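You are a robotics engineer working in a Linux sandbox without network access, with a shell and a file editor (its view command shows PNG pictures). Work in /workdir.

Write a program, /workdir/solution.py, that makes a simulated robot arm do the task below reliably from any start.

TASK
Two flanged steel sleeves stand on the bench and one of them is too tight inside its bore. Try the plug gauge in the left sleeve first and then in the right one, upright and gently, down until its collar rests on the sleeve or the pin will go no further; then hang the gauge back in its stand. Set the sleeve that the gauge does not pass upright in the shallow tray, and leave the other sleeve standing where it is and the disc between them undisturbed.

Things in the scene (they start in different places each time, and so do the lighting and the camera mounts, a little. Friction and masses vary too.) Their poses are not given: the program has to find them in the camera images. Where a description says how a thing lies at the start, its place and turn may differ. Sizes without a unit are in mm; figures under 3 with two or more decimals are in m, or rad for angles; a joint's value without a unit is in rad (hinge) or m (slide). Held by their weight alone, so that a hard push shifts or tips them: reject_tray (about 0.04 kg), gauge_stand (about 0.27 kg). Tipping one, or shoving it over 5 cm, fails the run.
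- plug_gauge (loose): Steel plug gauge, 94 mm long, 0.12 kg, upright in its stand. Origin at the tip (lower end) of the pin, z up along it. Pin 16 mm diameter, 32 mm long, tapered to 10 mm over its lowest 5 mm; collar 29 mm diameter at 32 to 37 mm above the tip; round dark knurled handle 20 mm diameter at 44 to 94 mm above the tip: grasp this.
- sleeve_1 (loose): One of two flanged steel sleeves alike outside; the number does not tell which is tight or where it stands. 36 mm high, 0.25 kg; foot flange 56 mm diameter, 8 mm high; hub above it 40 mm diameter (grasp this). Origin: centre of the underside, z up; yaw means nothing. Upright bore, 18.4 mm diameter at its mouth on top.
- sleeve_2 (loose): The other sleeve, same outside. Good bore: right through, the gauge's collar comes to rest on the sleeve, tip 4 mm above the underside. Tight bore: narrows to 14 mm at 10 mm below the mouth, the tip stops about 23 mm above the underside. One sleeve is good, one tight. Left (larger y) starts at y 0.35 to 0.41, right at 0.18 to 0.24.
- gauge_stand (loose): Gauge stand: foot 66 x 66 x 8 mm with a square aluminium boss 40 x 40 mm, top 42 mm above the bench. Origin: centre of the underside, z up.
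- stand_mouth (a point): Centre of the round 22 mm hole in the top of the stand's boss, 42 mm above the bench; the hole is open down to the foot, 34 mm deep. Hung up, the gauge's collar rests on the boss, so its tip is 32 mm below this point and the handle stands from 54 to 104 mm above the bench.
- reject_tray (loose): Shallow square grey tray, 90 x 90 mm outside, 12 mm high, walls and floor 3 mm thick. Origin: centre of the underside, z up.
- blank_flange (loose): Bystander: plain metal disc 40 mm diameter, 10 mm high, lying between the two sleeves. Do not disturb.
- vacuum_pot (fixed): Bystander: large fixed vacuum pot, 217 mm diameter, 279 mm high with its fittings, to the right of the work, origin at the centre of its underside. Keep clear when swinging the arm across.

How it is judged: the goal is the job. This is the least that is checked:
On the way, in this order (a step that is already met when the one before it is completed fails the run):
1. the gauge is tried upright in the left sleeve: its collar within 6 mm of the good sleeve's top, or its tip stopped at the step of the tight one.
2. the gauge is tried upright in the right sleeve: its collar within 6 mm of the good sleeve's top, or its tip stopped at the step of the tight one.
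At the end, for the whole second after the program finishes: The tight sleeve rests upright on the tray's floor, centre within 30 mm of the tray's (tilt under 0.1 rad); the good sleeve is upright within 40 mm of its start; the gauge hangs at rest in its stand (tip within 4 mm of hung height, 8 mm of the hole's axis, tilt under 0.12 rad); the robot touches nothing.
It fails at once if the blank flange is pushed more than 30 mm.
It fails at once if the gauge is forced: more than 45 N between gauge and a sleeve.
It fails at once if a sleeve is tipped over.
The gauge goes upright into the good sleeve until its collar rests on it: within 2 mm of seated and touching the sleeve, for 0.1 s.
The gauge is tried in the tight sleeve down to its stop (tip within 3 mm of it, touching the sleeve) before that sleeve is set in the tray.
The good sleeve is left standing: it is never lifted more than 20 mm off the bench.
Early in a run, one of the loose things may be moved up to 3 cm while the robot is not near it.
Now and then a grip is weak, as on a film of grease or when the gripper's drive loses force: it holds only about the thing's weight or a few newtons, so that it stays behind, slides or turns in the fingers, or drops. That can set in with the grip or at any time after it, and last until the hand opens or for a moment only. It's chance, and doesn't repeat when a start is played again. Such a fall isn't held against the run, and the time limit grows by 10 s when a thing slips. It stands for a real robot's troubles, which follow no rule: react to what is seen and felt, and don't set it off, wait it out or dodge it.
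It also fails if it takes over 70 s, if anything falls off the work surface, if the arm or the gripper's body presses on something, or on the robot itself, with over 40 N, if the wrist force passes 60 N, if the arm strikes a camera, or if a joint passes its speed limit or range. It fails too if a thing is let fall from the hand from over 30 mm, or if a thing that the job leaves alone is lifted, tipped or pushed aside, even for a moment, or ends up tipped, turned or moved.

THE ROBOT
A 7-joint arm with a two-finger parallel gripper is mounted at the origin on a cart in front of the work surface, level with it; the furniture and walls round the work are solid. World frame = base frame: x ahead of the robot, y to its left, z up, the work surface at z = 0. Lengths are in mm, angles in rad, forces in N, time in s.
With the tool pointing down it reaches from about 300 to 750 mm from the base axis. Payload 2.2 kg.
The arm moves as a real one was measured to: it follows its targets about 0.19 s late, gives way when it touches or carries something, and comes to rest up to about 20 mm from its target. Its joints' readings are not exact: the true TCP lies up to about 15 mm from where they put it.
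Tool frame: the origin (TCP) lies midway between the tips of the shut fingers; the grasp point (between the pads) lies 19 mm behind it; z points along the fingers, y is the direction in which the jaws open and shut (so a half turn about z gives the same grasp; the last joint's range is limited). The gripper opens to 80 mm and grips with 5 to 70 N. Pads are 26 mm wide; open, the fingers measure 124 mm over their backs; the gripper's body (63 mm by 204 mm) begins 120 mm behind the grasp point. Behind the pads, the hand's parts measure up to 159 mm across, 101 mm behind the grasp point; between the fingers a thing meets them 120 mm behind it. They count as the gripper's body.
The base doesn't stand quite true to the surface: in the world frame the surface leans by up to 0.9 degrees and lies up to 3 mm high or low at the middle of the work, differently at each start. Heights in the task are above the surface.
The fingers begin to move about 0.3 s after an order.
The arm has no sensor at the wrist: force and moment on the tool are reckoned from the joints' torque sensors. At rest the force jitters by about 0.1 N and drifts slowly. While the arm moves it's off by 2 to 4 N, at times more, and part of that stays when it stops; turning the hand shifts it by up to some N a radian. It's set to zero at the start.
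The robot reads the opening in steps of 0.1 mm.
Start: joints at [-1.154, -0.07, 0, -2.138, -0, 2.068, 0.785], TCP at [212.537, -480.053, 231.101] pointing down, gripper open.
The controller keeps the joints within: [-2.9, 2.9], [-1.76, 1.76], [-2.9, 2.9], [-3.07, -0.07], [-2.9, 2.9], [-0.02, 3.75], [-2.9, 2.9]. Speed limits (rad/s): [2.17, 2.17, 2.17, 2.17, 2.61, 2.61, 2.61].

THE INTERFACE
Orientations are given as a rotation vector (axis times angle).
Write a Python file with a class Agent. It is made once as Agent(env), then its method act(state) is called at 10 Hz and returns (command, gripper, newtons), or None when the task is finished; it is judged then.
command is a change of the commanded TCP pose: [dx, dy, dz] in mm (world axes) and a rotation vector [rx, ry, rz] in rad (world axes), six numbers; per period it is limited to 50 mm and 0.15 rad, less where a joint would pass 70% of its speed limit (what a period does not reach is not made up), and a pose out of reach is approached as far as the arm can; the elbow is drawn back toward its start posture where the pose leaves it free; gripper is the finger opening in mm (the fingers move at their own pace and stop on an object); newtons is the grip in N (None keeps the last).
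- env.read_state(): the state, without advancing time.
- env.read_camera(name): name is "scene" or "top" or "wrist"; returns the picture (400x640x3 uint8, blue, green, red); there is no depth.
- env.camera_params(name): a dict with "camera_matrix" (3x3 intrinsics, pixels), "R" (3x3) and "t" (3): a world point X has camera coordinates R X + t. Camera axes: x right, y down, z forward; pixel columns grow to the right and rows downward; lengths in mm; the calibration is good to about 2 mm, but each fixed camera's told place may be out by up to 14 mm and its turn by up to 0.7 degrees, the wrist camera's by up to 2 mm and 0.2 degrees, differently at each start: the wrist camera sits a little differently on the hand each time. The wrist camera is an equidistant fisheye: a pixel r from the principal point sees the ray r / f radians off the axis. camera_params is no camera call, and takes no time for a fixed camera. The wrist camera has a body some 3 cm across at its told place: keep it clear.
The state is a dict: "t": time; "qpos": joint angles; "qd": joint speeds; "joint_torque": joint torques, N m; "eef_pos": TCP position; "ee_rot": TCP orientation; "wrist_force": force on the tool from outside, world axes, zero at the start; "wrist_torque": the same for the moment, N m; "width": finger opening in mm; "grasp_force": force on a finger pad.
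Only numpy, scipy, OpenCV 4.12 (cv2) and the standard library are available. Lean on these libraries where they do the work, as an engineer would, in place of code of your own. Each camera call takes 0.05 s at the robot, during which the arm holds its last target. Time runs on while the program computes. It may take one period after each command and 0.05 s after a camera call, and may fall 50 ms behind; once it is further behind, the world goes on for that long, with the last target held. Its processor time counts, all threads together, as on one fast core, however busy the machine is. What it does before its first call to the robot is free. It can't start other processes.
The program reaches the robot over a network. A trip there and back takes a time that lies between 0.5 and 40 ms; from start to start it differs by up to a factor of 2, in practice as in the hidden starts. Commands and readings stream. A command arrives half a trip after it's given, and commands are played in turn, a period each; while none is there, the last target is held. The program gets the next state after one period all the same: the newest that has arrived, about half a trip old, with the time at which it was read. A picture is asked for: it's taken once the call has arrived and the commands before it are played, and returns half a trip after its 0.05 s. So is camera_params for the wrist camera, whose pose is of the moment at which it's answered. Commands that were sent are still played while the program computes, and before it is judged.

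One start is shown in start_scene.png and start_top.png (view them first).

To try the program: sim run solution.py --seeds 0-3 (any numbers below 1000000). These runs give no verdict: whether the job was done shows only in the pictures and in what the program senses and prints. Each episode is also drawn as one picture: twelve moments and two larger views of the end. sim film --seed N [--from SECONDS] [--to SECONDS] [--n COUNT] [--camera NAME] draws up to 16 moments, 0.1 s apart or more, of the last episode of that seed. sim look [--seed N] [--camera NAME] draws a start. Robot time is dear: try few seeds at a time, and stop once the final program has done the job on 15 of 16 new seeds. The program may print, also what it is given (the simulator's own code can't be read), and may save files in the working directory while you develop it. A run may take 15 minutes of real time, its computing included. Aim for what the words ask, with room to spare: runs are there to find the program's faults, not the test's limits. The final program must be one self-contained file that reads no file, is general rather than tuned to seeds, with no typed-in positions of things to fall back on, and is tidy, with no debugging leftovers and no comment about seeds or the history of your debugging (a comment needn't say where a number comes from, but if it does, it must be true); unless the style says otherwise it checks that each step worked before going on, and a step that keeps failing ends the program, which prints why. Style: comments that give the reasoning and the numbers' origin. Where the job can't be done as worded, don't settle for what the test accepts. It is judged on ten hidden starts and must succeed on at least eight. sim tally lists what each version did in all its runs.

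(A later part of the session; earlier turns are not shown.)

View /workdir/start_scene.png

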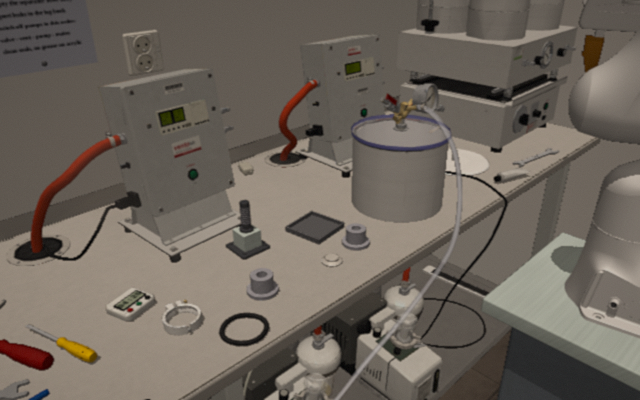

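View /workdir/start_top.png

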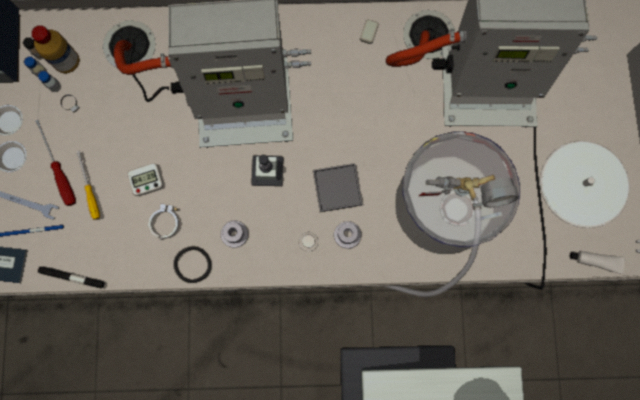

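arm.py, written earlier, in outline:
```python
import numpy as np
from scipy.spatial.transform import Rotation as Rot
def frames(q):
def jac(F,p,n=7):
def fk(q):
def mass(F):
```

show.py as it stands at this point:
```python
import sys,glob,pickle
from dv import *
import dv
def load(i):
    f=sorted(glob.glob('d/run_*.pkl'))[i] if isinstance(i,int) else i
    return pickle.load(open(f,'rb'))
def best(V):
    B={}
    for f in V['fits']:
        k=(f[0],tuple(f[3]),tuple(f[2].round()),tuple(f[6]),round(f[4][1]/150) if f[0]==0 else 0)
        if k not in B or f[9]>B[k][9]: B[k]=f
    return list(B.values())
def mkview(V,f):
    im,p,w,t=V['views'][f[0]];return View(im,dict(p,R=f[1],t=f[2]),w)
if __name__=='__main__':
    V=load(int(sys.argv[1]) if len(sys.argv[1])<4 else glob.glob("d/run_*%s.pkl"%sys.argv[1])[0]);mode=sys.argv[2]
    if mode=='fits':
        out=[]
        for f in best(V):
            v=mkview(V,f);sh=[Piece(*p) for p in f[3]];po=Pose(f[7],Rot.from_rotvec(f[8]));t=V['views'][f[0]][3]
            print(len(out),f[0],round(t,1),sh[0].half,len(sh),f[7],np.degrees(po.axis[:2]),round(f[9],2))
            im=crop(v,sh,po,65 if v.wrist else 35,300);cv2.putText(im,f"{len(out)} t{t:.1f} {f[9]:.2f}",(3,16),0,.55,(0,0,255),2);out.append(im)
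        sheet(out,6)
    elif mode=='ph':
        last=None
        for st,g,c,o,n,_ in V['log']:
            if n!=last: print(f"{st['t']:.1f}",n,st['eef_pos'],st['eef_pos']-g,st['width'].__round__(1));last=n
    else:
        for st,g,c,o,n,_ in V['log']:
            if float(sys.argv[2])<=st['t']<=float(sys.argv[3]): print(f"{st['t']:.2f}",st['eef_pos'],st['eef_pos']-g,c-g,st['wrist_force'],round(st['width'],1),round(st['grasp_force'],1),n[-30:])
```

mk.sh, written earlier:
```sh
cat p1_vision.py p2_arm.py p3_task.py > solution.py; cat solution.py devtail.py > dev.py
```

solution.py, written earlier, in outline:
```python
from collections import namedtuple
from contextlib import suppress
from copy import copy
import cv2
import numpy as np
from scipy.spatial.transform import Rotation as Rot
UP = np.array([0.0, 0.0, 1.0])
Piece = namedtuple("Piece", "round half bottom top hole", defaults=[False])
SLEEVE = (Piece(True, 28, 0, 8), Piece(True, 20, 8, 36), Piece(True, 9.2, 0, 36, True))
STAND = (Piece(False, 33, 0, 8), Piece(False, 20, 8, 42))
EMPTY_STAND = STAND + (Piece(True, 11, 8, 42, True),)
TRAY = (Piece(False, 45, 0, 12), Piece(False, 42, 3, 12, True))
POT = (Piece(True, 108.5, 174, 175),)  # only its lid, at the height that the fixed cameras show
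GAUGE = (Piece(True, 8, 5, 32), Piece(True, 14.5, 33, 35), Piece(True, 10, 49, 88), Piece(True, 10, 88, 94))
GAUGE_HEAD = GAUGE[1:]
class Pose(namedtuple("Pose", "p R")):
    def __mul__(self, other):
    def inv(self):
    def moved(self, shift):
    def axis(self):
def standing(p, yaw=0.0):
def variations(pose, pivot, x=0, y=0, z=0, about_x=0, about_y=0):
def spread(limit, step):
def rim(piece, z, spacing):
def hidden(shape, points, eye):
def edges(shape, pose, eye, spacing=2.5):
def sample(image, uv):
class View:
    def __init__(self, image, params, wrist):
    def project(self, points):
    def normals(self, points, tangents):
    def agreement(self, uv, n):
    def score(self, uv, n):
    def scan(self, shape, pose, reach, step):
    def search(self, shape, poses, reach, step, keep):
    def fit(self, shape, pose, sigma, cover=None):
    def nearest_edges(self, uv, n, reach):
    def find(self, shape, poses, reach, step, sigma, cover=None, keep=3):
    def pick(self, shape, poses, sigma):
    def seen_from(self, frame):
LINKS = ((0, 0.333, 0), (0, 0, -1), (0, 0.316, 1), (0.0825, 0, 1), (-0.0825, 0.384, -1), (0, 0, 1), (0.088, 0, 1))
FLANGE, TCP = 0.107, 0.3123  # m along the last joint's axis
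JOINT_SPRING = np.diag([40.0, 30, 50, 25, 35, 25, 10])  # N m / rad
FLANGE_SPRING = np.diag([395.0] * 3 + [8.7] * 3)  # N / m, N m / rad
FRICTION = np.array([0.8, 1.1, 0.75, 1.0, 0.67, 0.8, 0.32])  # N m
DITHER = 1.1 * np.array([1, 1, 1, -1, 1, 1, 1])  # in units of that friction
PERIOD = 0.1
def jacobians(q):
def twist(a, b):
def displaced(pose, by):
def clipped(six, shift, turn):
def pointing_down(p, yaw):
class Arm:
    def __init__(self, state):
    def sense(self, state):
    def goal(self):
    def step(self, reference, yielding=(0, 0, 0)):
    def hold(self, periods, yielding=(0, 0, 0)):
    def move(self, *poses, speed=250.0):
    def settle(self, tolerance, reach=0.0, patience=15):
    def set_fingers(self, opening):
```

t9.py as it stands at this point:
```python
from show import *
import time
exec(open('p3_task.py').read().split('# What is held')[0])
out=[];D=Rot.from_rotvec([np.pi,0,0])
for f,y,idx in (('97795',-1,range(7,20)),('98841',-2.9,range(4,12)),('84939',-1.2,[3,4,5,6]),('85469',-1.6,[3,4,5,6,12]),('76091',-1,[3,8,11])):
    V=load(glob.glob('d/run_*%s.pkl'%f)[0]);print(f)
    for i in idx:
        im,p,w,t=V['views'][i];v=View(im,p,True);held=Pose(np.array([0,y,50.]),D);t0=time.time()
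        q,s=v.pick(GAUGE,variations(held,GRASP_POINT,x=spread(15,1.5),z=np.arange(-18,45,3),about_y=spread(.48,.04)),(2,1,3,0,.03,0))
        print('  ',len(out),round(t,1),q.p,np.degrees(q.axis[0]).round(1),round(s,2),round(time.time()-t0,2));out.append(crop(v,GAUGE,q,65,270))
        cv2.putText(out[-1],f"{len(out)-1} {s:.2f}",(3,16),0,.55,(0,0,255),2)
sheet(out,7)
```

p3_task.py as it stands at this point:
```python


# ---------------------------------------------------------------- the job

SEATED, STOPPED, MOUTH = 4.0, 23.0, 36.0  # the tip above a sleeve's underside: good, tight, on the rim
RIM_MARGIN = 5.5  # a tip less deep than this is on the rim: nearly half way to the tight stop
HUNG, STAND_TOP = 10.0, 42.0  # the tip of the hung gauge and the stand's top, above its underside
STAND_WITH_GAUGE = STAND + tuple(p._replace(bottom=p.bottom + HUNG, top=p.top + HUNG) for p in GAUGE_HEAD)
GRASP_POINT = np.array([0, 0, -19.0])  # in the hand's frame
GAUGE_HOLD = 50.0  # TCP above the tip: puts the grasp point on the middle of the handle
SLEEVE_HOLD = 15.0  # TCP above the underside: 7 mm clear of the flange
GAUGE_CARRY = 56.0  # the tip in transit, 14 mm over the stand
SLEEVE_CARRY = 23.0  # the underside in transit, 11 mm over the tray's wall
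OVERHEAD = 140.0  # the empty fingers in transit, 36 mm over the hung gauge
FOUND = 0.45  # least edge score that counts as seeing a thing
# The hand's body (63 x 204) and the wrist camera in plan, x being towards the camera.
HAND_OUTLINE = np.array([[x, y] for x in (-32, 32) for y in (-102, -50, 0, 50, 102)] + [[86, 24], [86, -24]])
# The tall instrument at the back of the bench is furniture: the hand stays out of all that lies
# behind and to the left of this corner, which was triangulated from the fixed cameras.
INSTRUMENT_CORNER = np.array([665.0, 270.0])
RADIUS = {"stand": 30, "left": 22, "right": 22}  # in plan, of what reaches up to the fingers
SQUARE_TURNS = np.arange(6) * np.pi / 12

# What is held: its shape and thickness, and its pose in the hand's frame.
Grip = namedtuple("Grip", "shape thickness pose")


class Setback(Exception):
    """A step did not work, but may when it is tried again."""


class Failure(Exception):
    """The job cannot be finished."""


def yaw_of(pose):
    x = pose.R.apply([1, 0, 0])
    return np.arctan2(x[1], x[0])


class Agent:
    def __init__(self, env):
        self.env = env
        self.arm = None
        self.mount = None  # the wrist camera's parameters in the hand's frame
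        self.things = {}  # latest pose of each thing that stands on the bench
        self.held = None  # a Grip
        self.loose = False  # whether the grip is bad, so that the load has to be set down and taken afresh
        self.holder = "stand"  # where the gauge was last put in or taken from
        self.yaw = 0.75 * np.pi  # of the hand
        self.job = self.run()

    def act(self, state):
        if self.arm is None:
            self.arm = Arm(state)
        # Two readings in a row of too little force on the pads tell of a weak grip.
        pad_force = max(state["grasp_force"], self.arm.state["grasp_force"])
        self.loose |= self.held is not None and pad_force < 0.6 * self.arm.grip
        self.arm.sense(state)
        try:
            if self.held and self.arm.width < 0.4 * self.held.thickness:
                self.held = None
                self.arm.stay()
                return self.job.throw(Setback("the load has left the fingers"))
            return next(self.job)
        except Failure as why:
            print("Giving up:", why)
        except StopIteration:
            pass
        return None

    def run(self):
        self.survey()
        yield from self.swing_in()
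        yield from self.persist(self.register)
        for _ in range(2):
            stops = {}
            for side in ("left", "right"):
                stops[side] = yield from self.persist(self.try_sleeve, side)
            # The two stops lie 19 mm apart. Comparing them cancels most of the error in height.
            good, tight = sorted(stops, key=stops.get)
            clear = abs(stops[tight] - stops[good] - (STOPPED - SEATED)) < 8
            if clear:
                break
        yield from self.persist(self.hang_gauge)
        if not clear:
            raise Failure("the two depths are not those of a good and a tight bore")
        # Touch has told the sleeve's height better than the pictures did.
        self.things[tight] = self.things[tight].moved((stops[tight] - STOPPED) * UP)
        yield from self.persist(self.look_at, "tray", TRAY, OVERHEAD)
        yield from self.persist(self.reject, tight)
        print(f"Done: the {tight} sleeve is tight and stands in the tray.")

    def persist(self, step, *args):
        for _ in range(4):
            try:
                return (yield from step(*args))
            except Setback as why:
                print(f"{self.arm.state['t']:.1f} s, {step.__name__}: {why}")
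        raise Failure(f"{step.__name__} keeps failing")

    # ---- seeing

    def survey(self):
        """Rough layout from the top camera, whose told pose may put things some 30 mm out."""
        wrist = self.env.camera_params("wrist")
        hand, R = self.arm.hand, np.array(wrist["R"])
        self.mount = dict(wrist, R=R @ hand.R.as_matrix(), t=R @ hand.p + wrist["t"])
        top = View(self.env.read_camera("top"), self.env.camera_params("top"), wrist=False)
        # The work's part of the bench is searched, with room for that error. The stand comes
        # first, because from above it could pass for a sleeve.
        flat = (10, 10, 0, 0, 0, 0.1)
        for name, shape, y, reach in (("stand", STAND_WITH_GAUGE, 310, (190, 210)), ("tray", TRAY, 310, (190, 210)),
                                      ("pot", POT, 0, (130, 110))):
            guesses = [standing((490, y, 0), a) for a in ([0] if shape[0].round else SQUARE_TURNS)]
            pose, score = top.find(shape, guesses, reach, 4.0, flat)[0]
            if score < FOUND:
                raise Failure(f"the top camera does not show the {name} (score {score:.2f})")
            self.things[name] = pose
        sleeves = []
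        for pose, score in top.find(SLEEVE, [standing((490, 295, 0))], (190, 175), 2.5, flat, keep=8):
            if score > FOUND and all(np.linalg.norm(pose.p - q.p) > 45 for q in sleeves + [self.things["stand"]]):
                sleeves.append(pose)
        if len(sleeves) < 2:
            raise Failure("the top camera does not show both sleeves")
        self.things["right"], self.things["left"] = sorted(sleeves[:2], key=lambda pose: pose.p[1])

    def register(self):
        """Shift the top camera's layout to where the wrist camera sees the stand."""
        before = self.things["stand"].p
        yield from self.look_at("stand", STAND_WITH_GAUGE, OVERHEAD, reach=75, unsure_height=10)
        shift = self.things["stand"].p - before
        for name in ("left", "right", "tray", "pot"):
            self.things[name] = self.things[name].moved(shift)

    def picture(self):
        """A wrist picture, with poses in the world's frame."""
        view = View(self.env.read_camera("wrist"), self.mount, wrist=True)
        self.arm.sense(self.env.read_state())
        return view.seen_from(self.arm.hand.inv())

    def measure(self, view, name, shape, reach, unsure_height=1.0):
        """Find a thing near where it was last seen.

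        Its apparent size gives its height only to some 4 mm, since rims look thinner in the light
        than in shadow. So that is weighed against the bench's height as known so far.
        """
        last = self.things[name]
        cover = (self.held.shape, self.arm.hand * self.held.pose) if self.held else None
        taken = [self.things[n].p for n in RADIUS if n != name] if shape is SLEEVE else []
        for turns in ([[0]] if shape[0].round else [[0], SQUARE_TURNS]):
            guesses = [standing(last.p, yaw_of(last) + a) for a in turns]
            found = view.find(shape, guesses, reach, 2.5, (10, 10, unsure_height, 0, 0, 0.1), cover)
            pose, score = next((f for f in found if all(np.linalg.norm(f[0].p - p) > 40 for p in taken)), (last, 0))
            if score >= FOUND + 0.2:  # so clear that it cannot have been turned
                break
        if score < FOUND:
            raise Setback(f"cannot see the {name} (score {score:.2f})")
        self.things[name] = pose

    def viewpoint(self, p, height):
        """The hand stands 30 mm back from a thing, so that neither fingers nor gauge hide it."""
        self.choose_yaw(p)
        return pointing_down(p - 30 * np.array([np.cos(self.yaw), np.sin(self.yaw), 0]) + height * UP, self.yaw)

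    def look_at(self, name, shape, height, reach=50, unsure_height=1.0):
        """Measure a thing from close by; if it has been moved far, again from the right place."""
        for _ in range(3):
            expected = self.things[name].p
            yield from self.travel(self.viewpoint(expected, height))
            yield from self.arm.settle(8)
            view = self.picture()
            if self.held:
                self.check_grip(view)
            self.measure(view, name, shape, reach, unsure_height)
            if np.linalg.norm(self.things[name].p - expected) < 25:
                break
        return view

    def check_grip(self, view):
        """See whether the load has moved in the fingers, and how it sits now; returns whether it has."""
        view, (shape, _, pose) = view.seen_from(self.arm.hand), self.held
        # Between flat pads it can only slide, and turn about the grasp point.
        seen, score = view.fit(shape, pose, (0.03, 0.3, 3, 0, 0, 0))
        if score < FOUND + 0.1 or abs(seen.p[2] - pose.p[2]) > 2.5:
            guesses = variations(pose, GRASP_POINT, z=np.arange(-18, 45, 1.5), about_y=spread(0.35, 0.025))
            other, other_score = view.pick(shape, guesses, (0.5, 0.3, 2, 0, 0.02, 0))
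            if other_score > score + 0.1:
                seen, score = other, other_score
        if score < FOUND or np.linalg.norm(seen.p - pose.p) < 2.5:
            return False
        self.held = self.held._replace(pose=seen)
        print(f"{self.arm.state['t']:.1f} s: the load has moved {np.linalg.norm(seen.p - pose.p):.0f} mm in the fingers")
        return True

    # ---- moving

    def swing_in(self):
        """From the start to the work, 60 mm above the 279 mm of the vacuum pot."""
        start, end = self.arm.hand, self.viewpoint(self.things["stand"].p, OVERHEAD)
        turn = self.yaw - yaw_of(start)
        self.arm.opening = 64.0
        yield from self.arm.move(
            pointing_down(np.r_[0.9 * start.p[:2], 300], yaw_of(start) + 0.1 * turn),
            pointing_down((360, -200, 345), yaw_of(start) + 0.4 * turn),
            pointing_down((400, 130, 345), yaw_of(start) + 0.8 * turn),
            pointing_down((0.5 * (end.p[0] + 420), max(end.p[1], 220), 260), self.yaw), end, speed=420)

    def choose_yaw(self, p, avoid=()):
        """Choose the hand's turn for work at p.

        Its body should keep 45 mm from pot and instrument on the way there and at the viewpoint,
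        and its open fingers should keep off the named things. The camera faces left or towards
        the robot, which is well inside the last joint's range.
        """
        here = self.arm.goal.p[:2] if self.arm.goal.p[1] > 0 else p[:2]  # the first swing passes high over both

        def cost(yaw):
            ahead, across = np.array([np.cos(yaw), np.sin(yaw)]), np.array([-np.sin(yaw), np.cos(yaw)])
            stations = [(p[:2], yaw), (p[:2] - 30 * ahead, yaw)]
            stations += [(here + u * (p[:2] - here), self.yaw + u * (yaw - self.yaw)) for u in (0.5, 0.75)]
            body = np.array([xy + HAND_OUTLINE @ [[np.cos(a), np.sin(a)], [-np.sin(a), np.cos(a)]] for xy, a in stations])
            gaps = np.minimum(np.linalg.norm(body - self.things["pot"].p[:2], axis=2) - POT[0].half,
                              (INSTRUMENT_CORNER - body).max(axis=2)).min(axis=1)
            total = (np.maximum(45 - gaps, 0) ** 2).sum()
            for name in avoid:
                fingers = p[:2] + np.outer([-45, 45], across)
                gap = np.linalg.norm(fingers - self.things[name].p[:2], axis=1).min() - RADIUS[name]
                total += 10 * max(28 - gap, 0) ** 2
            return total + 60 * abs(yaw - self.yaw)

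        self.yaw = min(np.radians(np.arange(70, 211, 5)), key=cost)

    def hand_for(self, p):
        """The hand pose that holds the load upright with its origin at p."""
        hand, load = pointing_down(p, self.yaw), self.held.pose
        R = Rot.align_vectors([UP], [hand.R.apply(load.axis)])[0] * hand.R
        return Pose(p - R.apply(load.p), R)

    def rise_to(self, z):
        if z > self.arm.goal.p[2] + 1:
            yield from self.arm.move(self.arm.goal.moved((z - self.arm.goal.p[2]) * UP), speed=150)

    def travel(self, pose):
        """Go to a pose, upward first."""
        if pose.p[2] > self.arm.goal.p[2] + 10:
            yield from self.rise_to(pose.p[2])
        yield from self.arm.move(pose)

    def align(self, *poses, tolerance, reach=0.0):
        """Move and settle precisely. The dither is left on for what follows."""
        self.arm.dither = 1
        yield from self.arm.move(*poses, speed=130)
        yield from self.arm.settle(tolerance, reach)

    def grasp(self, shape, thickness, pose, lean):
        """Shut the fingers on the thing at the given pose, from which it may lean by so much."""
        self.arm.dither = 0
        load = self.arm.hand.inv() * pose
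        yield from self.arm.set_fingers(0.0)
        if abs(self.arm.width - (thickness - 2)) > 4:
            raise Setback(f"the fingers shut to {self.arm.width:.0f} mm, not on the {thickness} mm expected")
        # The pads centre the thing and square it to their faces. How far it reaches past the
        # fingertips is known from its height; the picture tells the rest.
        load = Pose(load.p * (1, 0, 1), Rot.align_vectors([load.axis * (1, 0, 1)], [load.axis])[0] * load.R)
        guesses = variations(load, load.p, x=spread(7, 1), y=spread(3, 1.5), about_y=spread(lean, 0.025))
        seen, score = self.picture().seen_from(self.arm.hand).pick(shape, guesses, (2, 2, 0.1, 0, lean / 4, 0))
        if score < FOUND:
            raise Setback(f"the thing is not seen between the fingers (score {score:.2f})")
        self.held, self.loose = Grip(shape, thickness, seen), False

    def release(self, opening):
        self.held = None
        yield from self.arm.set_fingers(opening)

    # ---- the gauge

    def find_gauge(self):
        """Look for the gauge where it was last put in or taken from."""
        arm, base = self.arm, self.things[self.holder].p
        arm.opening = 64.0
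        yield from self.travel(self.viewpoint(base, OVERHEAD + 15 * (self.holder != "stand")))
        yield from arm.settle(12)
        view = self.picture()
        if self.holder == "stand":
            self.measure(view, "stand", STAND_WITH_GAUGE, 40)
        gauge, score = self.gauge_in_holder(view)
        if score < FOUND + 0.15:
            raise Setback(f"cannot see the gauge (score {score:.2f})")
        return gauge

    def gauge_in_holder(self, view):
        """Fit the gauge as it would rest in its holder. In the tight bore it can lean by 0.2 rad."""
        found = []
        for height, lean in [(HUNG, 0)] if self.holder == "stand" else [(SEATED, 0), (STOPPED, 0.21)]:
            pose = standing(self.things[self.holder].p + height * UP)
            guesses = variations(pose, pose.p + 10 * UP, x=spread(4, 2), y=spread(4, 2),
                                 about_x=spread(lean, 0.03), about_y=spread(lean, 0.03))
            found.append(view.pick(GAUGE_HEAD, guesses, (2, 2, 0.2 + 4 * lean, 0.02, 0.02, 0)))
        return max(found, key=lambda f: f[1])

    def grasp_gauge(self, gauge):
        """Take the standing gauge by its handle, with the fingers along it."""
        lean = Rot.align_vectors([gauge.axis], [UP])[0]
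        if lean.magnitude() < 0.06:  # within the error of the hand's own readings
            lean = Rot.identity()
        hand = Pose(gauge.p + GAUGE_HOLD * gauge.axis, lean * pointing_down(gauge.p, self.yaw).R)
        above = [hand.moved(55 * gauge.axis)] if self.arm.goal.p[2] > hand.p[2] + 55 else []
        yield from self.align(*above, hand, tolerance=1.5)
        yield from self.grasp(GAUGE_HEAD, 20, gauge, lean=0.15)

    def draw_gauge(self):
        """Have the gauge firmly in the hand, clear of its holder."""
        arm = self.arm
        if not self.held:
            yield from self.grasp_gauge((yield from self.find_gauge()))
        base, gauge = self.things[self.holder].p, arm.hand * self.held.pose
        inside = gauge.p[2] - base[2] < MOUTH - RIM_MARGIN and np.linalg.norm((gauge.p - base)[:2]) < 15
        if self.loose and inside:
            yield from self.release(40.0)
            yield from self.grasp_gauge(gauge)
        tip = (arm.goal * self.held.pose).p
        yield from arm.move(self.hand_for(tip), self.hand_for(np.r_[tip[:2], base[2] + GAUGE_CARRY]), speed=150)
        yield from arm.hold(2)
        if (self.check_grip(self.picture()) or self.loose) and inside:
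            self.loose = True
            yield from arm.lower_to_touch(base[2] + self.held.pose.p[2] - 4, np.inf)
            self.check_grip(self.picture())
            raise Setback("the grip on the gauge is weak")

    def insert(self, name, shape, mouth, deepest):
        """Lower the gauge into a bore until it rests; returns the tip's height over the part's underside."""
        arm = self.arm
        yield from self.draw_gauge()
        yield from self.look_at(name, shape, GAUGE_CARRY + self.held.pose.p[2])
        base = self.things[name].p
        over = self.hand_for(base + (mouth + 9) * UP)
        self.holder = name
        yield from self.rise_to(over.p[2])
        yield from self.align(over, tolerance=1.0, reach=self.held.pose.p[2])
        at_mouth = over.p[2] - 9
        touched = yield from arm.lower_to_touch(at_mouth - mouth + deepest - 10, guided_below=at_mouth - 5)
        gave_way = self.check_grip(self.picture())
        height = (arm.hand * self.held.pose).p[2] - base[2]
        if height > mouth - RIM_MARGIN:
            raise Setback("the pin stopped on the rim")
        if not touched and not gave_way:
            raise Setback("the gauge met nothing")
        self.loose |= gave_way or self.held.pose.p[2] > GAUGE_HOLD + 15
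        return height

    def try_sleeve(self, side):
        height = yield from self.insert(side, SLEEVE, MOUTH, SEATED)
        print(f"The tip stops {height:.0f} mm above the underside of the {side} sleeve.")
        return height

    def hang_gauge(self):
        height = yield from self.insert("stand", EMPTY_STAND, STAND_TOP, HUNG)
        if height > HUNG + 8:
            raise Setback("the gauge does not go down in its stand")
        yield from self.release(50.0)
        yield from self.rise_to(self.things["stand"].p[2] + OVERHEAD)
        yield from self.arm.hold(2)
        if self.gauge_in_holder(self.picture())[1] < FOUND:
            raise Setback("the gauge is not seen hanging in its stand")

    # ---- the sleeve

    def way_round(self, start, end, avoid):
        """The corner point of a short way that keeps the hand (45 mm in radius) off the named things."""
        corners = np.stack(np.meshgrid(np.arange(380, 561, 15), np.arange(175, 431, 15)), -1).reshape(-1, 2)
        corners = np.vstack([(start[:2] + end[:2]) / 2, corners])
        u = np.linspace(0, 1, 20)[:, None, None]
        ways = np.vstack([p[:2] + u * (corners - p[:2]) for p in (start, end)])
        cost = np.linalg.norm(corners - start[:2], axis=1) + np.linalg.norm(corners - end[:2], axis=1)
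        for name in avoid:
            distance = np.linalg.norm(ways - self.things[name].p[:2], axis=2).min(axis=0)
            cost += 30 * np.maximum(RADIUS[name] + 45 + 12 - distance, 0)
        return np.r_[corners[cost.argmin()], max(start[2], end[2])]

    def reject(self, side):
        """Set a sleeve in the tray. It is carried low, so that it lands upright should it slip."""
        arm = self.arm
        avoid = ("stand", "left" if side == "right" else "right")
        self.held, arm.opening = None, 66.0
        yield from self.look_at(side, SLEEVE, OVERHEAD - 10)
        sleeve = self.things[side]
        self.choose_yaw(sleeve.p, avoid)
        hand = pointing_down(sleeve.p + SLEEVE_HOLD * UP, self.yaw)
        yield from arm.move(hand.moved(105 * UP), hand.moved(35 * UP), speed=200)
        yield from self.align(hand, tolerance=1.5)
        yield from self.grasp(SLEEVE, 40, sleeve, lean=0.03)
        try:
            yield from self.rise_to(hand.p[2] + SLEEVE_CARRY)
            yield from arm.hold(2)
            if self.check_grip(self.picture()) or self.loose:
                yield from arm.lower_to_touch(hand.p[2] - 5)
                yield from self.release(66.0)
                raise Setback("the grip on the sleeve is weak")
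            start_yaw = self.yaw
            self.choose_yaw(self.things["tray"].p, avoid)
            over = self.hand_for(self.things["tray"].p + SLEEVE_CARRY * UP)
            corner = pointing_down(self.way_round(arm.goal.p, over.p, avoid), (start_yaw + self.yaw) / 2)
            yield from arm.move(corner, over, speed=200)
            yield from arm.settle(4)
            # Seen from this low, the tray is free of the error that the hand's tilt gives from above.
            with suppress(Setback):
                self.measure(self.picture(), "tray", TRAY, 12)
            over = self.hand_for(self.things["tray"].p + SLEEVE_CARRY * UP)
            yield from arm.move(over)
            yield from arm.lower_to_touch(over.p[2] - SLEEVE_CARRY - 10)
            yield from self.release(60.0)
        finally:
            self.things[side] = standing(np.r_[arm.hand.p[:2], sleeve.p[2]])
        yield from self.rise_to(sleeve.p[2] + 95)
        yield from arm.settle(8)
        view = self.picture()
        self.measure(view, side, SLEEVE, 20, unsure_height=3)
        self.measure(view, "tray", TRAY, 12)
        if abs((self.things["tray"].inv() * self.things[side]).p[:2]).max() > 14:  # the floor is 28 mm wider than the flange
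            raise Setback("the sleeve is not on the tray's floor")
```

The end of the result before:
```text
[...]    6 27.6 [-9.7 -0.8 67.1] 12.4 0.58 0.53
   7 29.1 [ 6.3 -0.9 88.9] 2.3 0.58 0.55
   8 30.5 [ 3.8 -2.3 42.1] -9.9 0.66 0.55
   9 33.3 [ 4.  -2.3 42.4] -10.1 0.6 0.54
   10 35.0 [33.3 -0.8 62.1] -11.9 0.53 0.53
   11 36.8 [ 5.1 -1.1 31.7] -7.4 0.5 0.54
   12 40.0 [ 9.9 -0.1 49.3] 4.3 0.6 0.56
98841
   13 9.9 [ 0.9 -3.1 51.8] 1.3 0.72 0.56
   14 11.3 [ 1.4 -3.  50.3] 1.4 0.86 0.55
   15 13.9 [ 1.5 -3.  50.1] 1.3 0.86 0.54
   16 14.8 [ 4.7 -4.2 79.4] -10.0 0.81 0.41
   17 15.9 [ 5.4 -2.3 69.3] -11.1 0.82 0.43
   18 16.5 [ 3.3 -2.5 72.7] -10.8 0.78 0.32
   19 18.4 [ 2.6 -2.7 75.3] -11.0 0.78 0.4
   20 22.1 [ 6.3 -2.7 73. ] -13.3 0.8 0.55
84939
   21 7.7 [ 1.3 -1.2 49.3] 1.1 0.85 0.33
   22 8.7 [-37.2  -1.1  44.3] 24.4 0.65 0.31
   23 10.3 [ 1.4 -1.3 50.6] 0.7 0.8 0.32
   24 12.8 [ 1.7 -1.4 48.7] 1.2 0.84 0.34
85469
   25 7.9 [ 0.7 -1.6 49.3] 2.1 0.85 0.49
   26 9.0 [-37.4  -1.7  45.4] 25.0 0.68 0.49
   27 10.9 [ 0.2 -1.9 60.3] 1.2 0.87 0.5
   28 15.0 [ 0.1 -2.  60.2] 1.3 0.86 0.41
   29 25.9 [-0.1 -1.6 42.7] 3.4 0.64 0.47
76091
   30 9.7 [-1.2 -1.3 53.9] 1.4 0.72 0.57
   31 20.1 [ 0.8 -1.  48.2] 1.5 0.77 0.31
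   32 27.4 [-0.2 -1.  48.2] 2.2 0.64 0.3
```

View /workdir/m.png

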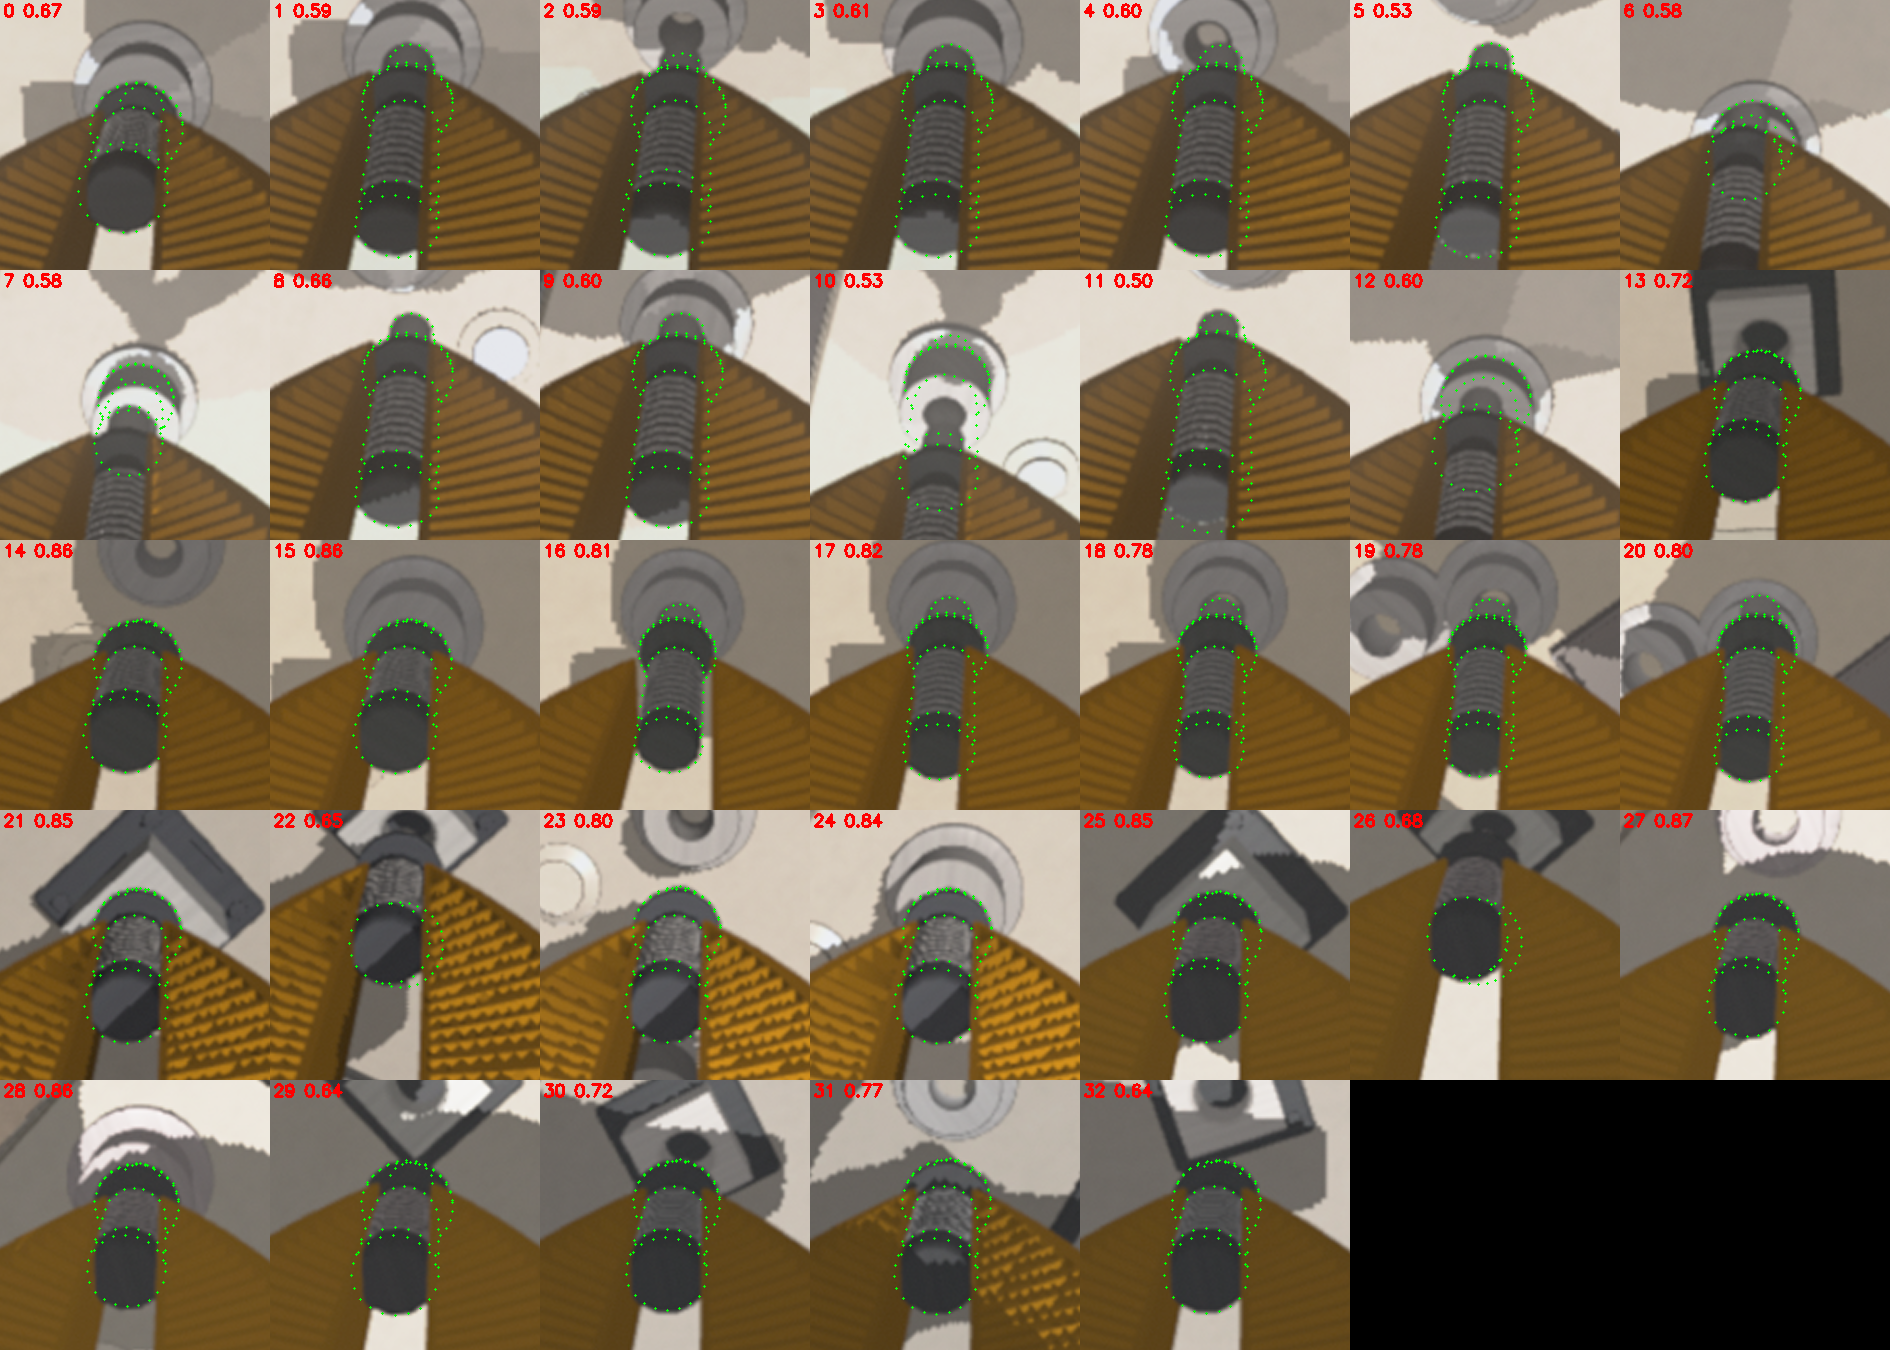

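```bash
cd /workdir; python3 - <<'E'
s=open('p3_task.py').read()
def rep(a,b):
    global s
    assert s.count(a)==1,(a,s.count(a));s=s.replace(a,b)
def between(a,b,c):
    global s
    i=s.index(a);j=s.index(b,i);s=s[:i]+c+s[j:]
between("        # Between flat pads it can only","        self.held = self.held._replace",'''        # Between flat pads it can only slide and turn in their plane. The simplest account of the
        # picture is kept unless a freer one is clearly better.
        sliding, slides = (0.03, 0.3, 3, 0, 0, 0), np.arange(-18, 45, 1.5)
        seen, score = view.fit(shape, pose, sliding)
        for guesses, sigma, margin in (
                (variations(pose, GRASP_POINT, z=slides), sliding, 0.05),
                (variations(pose, GRASP_POINT, x=spread(10.5, 1.5), z=slides[::2], about_y=spread(0.28, 0.04)),
                 (2, 0.5, 2, 0, 0.03, 0), 0.12)):
            if score < CLEAR:
                other, other_score = view.pick(shape, guesses, sigma)
                if other_score > score + margin:
                    seen, score = other, other_score
        if score < FOUND:
            print(f"{self.arm.state['t']:.1f} s: the load cannot be made out in the fingers")
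            return True
        if np.linalg.norm(seen.p - pose.p) < 2.5 and (seen.R * pose.R.inv()).magnitude() < 0.04:
            return False
''')
rep("FOUND = 0.45  # least edge score that counts as seeing a thing","FOUND, CLEAR = 0.45, 0.65  # edge scores: the least that counts as seeing a thing, and one beyond doubt")
rep("if score >= FOUND + 0.2:  # so clear that it cannot have been turned","if score >= CLEAR:  # otherwise it may have been turned")
rep("(490, 295, 0))], (190, 175), 2.5","(490, 290, 0))], (190, 200), 2.5")
rep("        self.loose = False  # whether the grip is bad, so that the load has to be set down and taken afresh\n","        self.loose = False  # whether the grip is bad, so that the load has to be set down and taken afresh\n")
between("    def find_gauge","    # ---- the sleeve",'''    def gauge_in_holder(self, view):
        """Fit the gauge as it would rest in its holder. In the tight bore it leans by up to 0.25 rad."""
        found = []
        for height, lean in [(HUNG, 0)] if self.holder == "stand" else [(SEATED, 0), (STOPPED, 0.3)]:
            pose = standing(self.things[self.holder].p + height * UP)
            guesses = variations(pose, pose.p + 10 * UP, x=spread(4, 2), y=spread(4, 2),
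                                 about_x=spread(lean, 0.03), about_y=spread(lean, 0.03))
            found.append(view.pick(GAUGE_HEAD, guesses, (2, 2, 0.2 + 2 * lean, 0.02, 0.02, 0)))
        return max(found, key=lambda f: f[1])

    def take_gauge(self):
        """Find the gauge in its holder and grasp the handle, with the fingers along it."""
        arm, in_stand = self.arm, self.holder == "stand"
        arm.opening = 64.0 if in_stand else 80.0
        yield from self.travel(self.viewpoint(self.things[self.holder].p, OVERHEAD + (0 if in_stand else 13)))
        yield from arm.settle(12)
        view = self.picture()
        if in_stand:
            self.measure(view, "stand", STAND_WITH_GAUGE, 40)
        else:
            with suppress(Setback):  # the gauge may hide too much of the sleeve
                self.measure(view, self.holder, SLEEVE, 12, unsure_height=0.3)
        gauge, score = self.gauge_in_holder(view)
        if score < FOUND + 0.05:
            raise Setback(f"the gauge is not in its holder ({self.holder}); it may have fallen over")
        lean = Rot.align_vectors([gauge.axis], [UP])[0]
        if lean.magnitude() < 0.06:  # within the error of the hand's own readings
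            lean = Rot.identity()
        hand = Pose(gauge.p + GAUGE_HOLD * gauge.axis, lean * pointing_down(gauge.p, self.yaw).R)
        yield from self.align(hand.moved(55 * gauge.axis), hand, tolerance=1.5)
        yield from self.grasp(GAUGE_HEAD, 20, gauge, lean=0.1)

    def draw_gauge(self):
        """Have the gauge firmly in the hand, upright and clear of its holder."""
        if not self.held:
            yield from self.take_gauge()
        tip = (self.arm.goal * self.held.pose).p
        clear = np.r_[tip[:2], self.things[self.holder].p[2] + GAUGE_CARRY]
        yield from self.arm.move(self.hand_for(tip), self.hand_for(clear), speed=150)
        yield from self.arm.hold(2)
        if self.check_grip(self.picture()) or self.loose:
            self.loose = True
            yield from self.seat_gauge()
            raise Setback("the grip on the gauge is weak")

    def seat_gauge(self):
        """Lower the gauge into its holder until it rests; returns the tip's height over the holder's underside.

        If the grip is bad, the gauge is then let go, to be taken afresh.
        """
        arm, base = self.arm, self.things[self.holder].p
        mouth, deepest = (STAND_TOP, HUNG) if self.holder == "stand" else (MOUTH, SEATED)
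        over = self.hand_for(base + (mouth + 9) * UP)
        if (arm.hand * self.held.pose).p[2] - base[2] > mouth - 3:  # the pin is out of the bore
            yield from self.rise_to(over.p[2])
            yield from self.align(over, tolerance=1.0, reach=self.held.pose.p[2])
        at_mouth = over.p[2] - 9
        touched = yield from arm.lower_to_touch(at_mouth - mouth + deepest - 10, guided_below=at_mouth - 5)
        gave_way = self.check_grip(self.picture())
        self.loose |= gave_way or self.held.pose.p[2] > GAUGE_HOLD + 15
        height = (arm.hand * self.held.pose).p[2] - base[2]
        if height > mouth - RIM_MARGIN:
            raise Setback("the pin stopped on the rim")
        if not touched and not gave_way:
            raise Setback("the gauge met nothing")
        if self.loose:
            yield from self.release(80.0)
        return height

    def insert(self, name, shape):
        yield from self.draw_gauge()
        yield from self.look_at(name, shape, GAUGE_CARRY + self.held.pose.p[2])
        self.holder = name
        return (yield from self.seat_gauge())

    def try_sleeve(self, side):
        height = yield from self.insert(side, SLEEVE)
        print(f"The tip stops {height:.1f} mm above the underside of the {side} sleeve.")
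        return height

    def hang_gauge(self):
        if (yield from self.insert("stand", EMPTY_STAND)) > HUNG + 8:
            raise Setback("the gauge does not go down in its stand")
        if self.held:
            yield from self.release(50.0)
        yield from self.rise_to(self.things["stand"].p[2] + OVERHEAD)
        yield from self.arm.hold(2)
        if self.gauge_in_holder(self.picture())[1] < FOUND:
            raise Setback("the gauge is not seen hanging in its stand")

''')
open('p3_task.py','w').write(s)
E
sh mk.sh; cat > t10.py <<'E'
from show import *
import solution as S, types, time
D=Rot.from_rotvec([np.pi,0,0]);I=S.Pose(np.zeros(3),Rot.identity());out=[]
for f in sorted(glob.glob('d/run*')):
    V=load(f);T=np.array([l[0]['t'] for l in V['log']]);A=S.Agent(None);r=[];t0=time.time()
    for i,(im,p,w,t) in enumerate(V['views']):
        if not w: continue
        st,_,_,_,ph,_=V['log'][min(np.searchsorted(T,t-.01),len(T)-1)]
        v=S.View(im,p,True);A.arm=types.SimpleNamespace(hand=I,state=st)
        if not 12<st['width']<24: A.held=None;continue
        if A.held is None or 'grasp/set_fingers' in ph:
            z=[b for b in V['fits'] if b[0]==i][0][4][2];p0=S.Pose(np.array([0,0,z]),D)
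            q,s=v.pick(S.GAUGE_HEAD,S.variations(p0,p0.p,x=S.spread(7,1),y=S.spread(3,1.5),about_y=S.spread(.1,.025)),(2,2,.1,0,.025,0));A.held=S.Grip(S.GAUGE_HEAD,20,q);r.append(f"G{q.p}{np.degrees(q.axis[0]):.1f}/{s:.2f}");continue
        q,s=v.fit(S.GAUGE_HEAD,A.held.pose,(.03,.3,3,0,0,0));r.append(f"{s:.2f}")
        if A.check_grip(v): r.append(f"M{A.held.pose.p}{np.degrees(A.held.pose.axis[0]):.0f}")
    print(f[-9:-4],*r)
    # gauge in its holder
    for b in best(V):
        if b[3][0][1]==14.5 and abs(b[7][0])>200 and b[7][2]<20:
            v=mkview(V,b);v=S.View(v.image,dict(camera_matrix=v.K,R=v.R,t=v.t),True)
            st=[x for x in best(V) if x[0]>0 and x[0]<=b[0] and x[3][0][1] in(28,33) and np.linalg.norm(x[7]-b[7])<25]
            if not st: continue
            st=st[-1];A.holder='stand' if st[3][0][1]==33 else 'left';A.things={A.holder:S.standing(st[7])};q,s=A.gauge_in_holder(v);print('      ',A.holder,round(s,2),np.degrees(q.axis[:2]),q.p-st[7],end='')
    print()
E
python3 t10.py
```

```text
76091 G[-0.3 -1.1 49. ]2.1/0.87 0.74 0.87 0.86 0.83 0.85 0.74 0.84 0.65 0.68 0.87
       stand 0.72 [-1.2  0.8] [ 0.6 -0.4 10. ]
84145

84872 G[-0.3 -3.1 48.6]1.3/0.82 0.72 0.81 0.80 0.76 0.81 0.80 0.75 0.79 0.81
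       stand 0.84 [-0.9  1. ] [ 0.7 -0.5 10. ]       stand 0.76 [-0.7  1. ] [-0.3 -3.4 10. ]
84939 G[ 0.8 -1.2 48.9]1.8/0.87 0.52 0.82 0.83 G[-2.  -1.1 50.5]2.4/0.69 0.58 0.69
       stand 0.86 [-1.3  0.4] [ 0.4 -0.4 10. ]
10.9 s: the load has moved 6 mm in the fingers
85469 G[ 0.5 -1.6 48.6]2.5/0.87 0.69 0.89 M[ 0.5 -1.7 54.8]2 0.89 G[-1.3 -1.6 51.6]1.7/0.77 0.77 0.80 0.78 0.77 0.64 0.78
       stand 0.69 [-1.5  1.2] [ 0.2 -1.  10. ]       stand 0.84 [-1.7  1. ] [ 0.3 -0.2 10. ]
89375 G[ 3.  -1.3 49.6]2.3/0.89 0.54 0.88 0.88 0.75 0.87 0.90 0.82 0.70 0.88
       stand 0.85 [-1.5  0.5] [ 0.5 -0.5 10. ]       stand 0.84 [-1.4  0.6] [ 3.1 -2.6 10. ]
89433 G[ 1.  -1.  48.3]1.7/0.81 0.63 0.81 0.79 0.80 0.73 0.81 0.70 0.64 0.79
       stand 0.86 [-1.2  0.5] [ 0.5 -0.5 10. ]       stand 0.9 [-1.2  0.4] [ 2.3 -3.1 10. ]
89444 G[-0.1 -1.9 48.4]2.3/0.81 0.66 0.81 0.81 0.73 0.82 0.80 0.80 0.68 0.80
       stand 0.8 [-1.1  1.4] [ 0.3 -0.7 10. ]       stand 0.86 [-0.9  1.4] [ 3.6 -2.7 10. ]
89778 G[ 0.2 -1.7 48.9]2.3/0.87 0.56 0.87 0.85 0.78 0.87 0.84 0.82 0.70 0.85
       stand 0.67 [-1.4  1.2] [ 0.2 -1.  10. ]       stand 0.8 [-1.8  1.2] [ 2.1 -1.9 10. ]
90310 G[-1.4 -2.1 48.5]2.4/0.84 0.74 0.81 0.83 0.81 0.83 0.83 0.80 0.83 0.84
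       stand 0.86 [-1.6  0.5] [ 0.4 -0.3 10. ]       stand 0.9 [-1.9  0.2] [ 0.7 -1.9 10. ]
90449 G[ 0.2 -1.2 48.4]1.7/0.86 0.76 0.85 0.85 0.77 0.85 0.82 0.82 0.84 0.86
       stand 0.9 [-0.7  1.1] [ 0.3 -0.6 10. ]       stand 0.89 [-1.   1.2] [ 1.9 -2.8 10. ]
92319 G[-1.7 -1.  50. ]2.5/0.88 0.47 0.86 0.84 0.74 0.81 0.82 0.81 0.74 0.82
       stand 0.8 [-1.7  1.2] [ 0.2 -0.3 10. ]       stand 0.88 [-1.4  1.4] [ 2.5 -1.7 10. ]
92322 G[-0.6 -2.3 48.4]1.5/0.80 0.68 0.81 0.76 0.64 0.81 0.80 0.78 0.81 0.80
       stand 0.81 [-1.   0.8] [ 0.5  0.1 10. ]       stand 0.9 [-1.3  0.9] [ 1.8 -2.5 10. ]
92324 G[ 0.2 -3.1 48.7]1.6/0.86 0.70 0.84 0.85 0.83 0.84 0.85 0.85 0.75 0.86
       stand 0.85 [-1.  1.] [ 0.7 -0.4 10. ]       stand 0.89 [-0.9  0.7] [ 0.8 -3.9 10. ]
92332 G[ 2.9 -0.9 49.9]1.6/0.86 0.68 0.76 0.84 0.78 0.72 0.72 0.84 0.70 0.69 0.85
       stand 0.86 [-1.   1.3] [ 0.4 -0.6 10. ]       stand 0.84 [-0.7  1.3] [ 2.2 -1.4 10. ]
93601 G[ 1.1 -0.6 49.1]1.3/0.87 0.72 0.85 0.86 0.86 0.84 0.86 0.86 0.74 0.85
       stand 0.84 [-0.4  0.7] [ 0.2 -0.6 10. ]       stand 0.89 [-0.4  1.2] [ 2.1 -2.  10. ]
93675 G[-0.9 -1.3 47.8]2.6/0.86 0.76 0.86 0.86 0.85 0.84 0.86 0.84 0.83 0.86
       stand 0.83 [-1.5  1.1] [ 0.5 -0.  10. ]       stand 0.86 [-1.7  1. ] [ 0.9 -2.9 10. ]
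93840 G[-1.6 -1.8 47.9]2.9/0.85 0.75 0.86 0.84 0.84 0.84 0.84 0.78 0.83 0.83
       stand 0.86 [-1.7  0.8] [ 0.4  0.5 10. ]       stand 0.9 [-1.8  1.2] [ 0.7 -2.9 10. ]
93989 G[-3.3 -3.6 49.1]2.1/0.75 0.64 0.70 0.69 0.76 0.65 0.71 0.73 0.75 0.79 0.73
       stand 0.88 [-1.2  0.5] [ 0.1 -0.5 10. ]       stand 0.86 [-0.6  0.9] [ 2.8 -2.8 10. ]
19.6 s: the load has moved 5 mm in the fingers
27.6 s: the load cannot be made out in the fingers
97795 G[ 0.  -3.4 50.1]2.4/0.85 0.69 0.74 0.75 0.76 G[ 2.7 -2.8 49.6]-1.5/0.45 0.06 M[ 2.7 -2.8 44.5]-10 0.53 0.56 0.48 0.44 M[ 2.7 -2.8 44.5]-10 0.48 0.59 0.52 0.57 0.47 0.45
       stand 0.85 [-1.9  0.5] [ 0.8 -0.4 10. ]       left 0.45 [ 0.7 -6.9] [ 3.3  3.7 23.3]       left 0.45 [ 0.7 -6.9] [ 3.3  3.6 23.3]       left 0.44 [ 0.7 -6.9] [ 3.3  3.8 23.3]
14.8 s: the load has moved 24 mm in the fingers
15.9 s: the load has moved 10 mm in the fingers
98841 G[ 1.2 -2.9 47.9]2.3/0.88 0.76 0.87 0.88 0.55 M[ 3.  -3.4 72.1]-5 0.59 M[ 3.  -3.1 61.9]-5 0.78 0.76 0.79
       stand 0.89 [-1.   0.6] [ 0.7 -0.1 10. ]       left 0.27 [ 6.6 10.3] [-6.   2.4 23. ]       left 0.27 [ 6.5 10.3] [-6.   2.3 23. ]       left 0.27 [ 6.5 10.3] [-6.   2.3 23. ]
```

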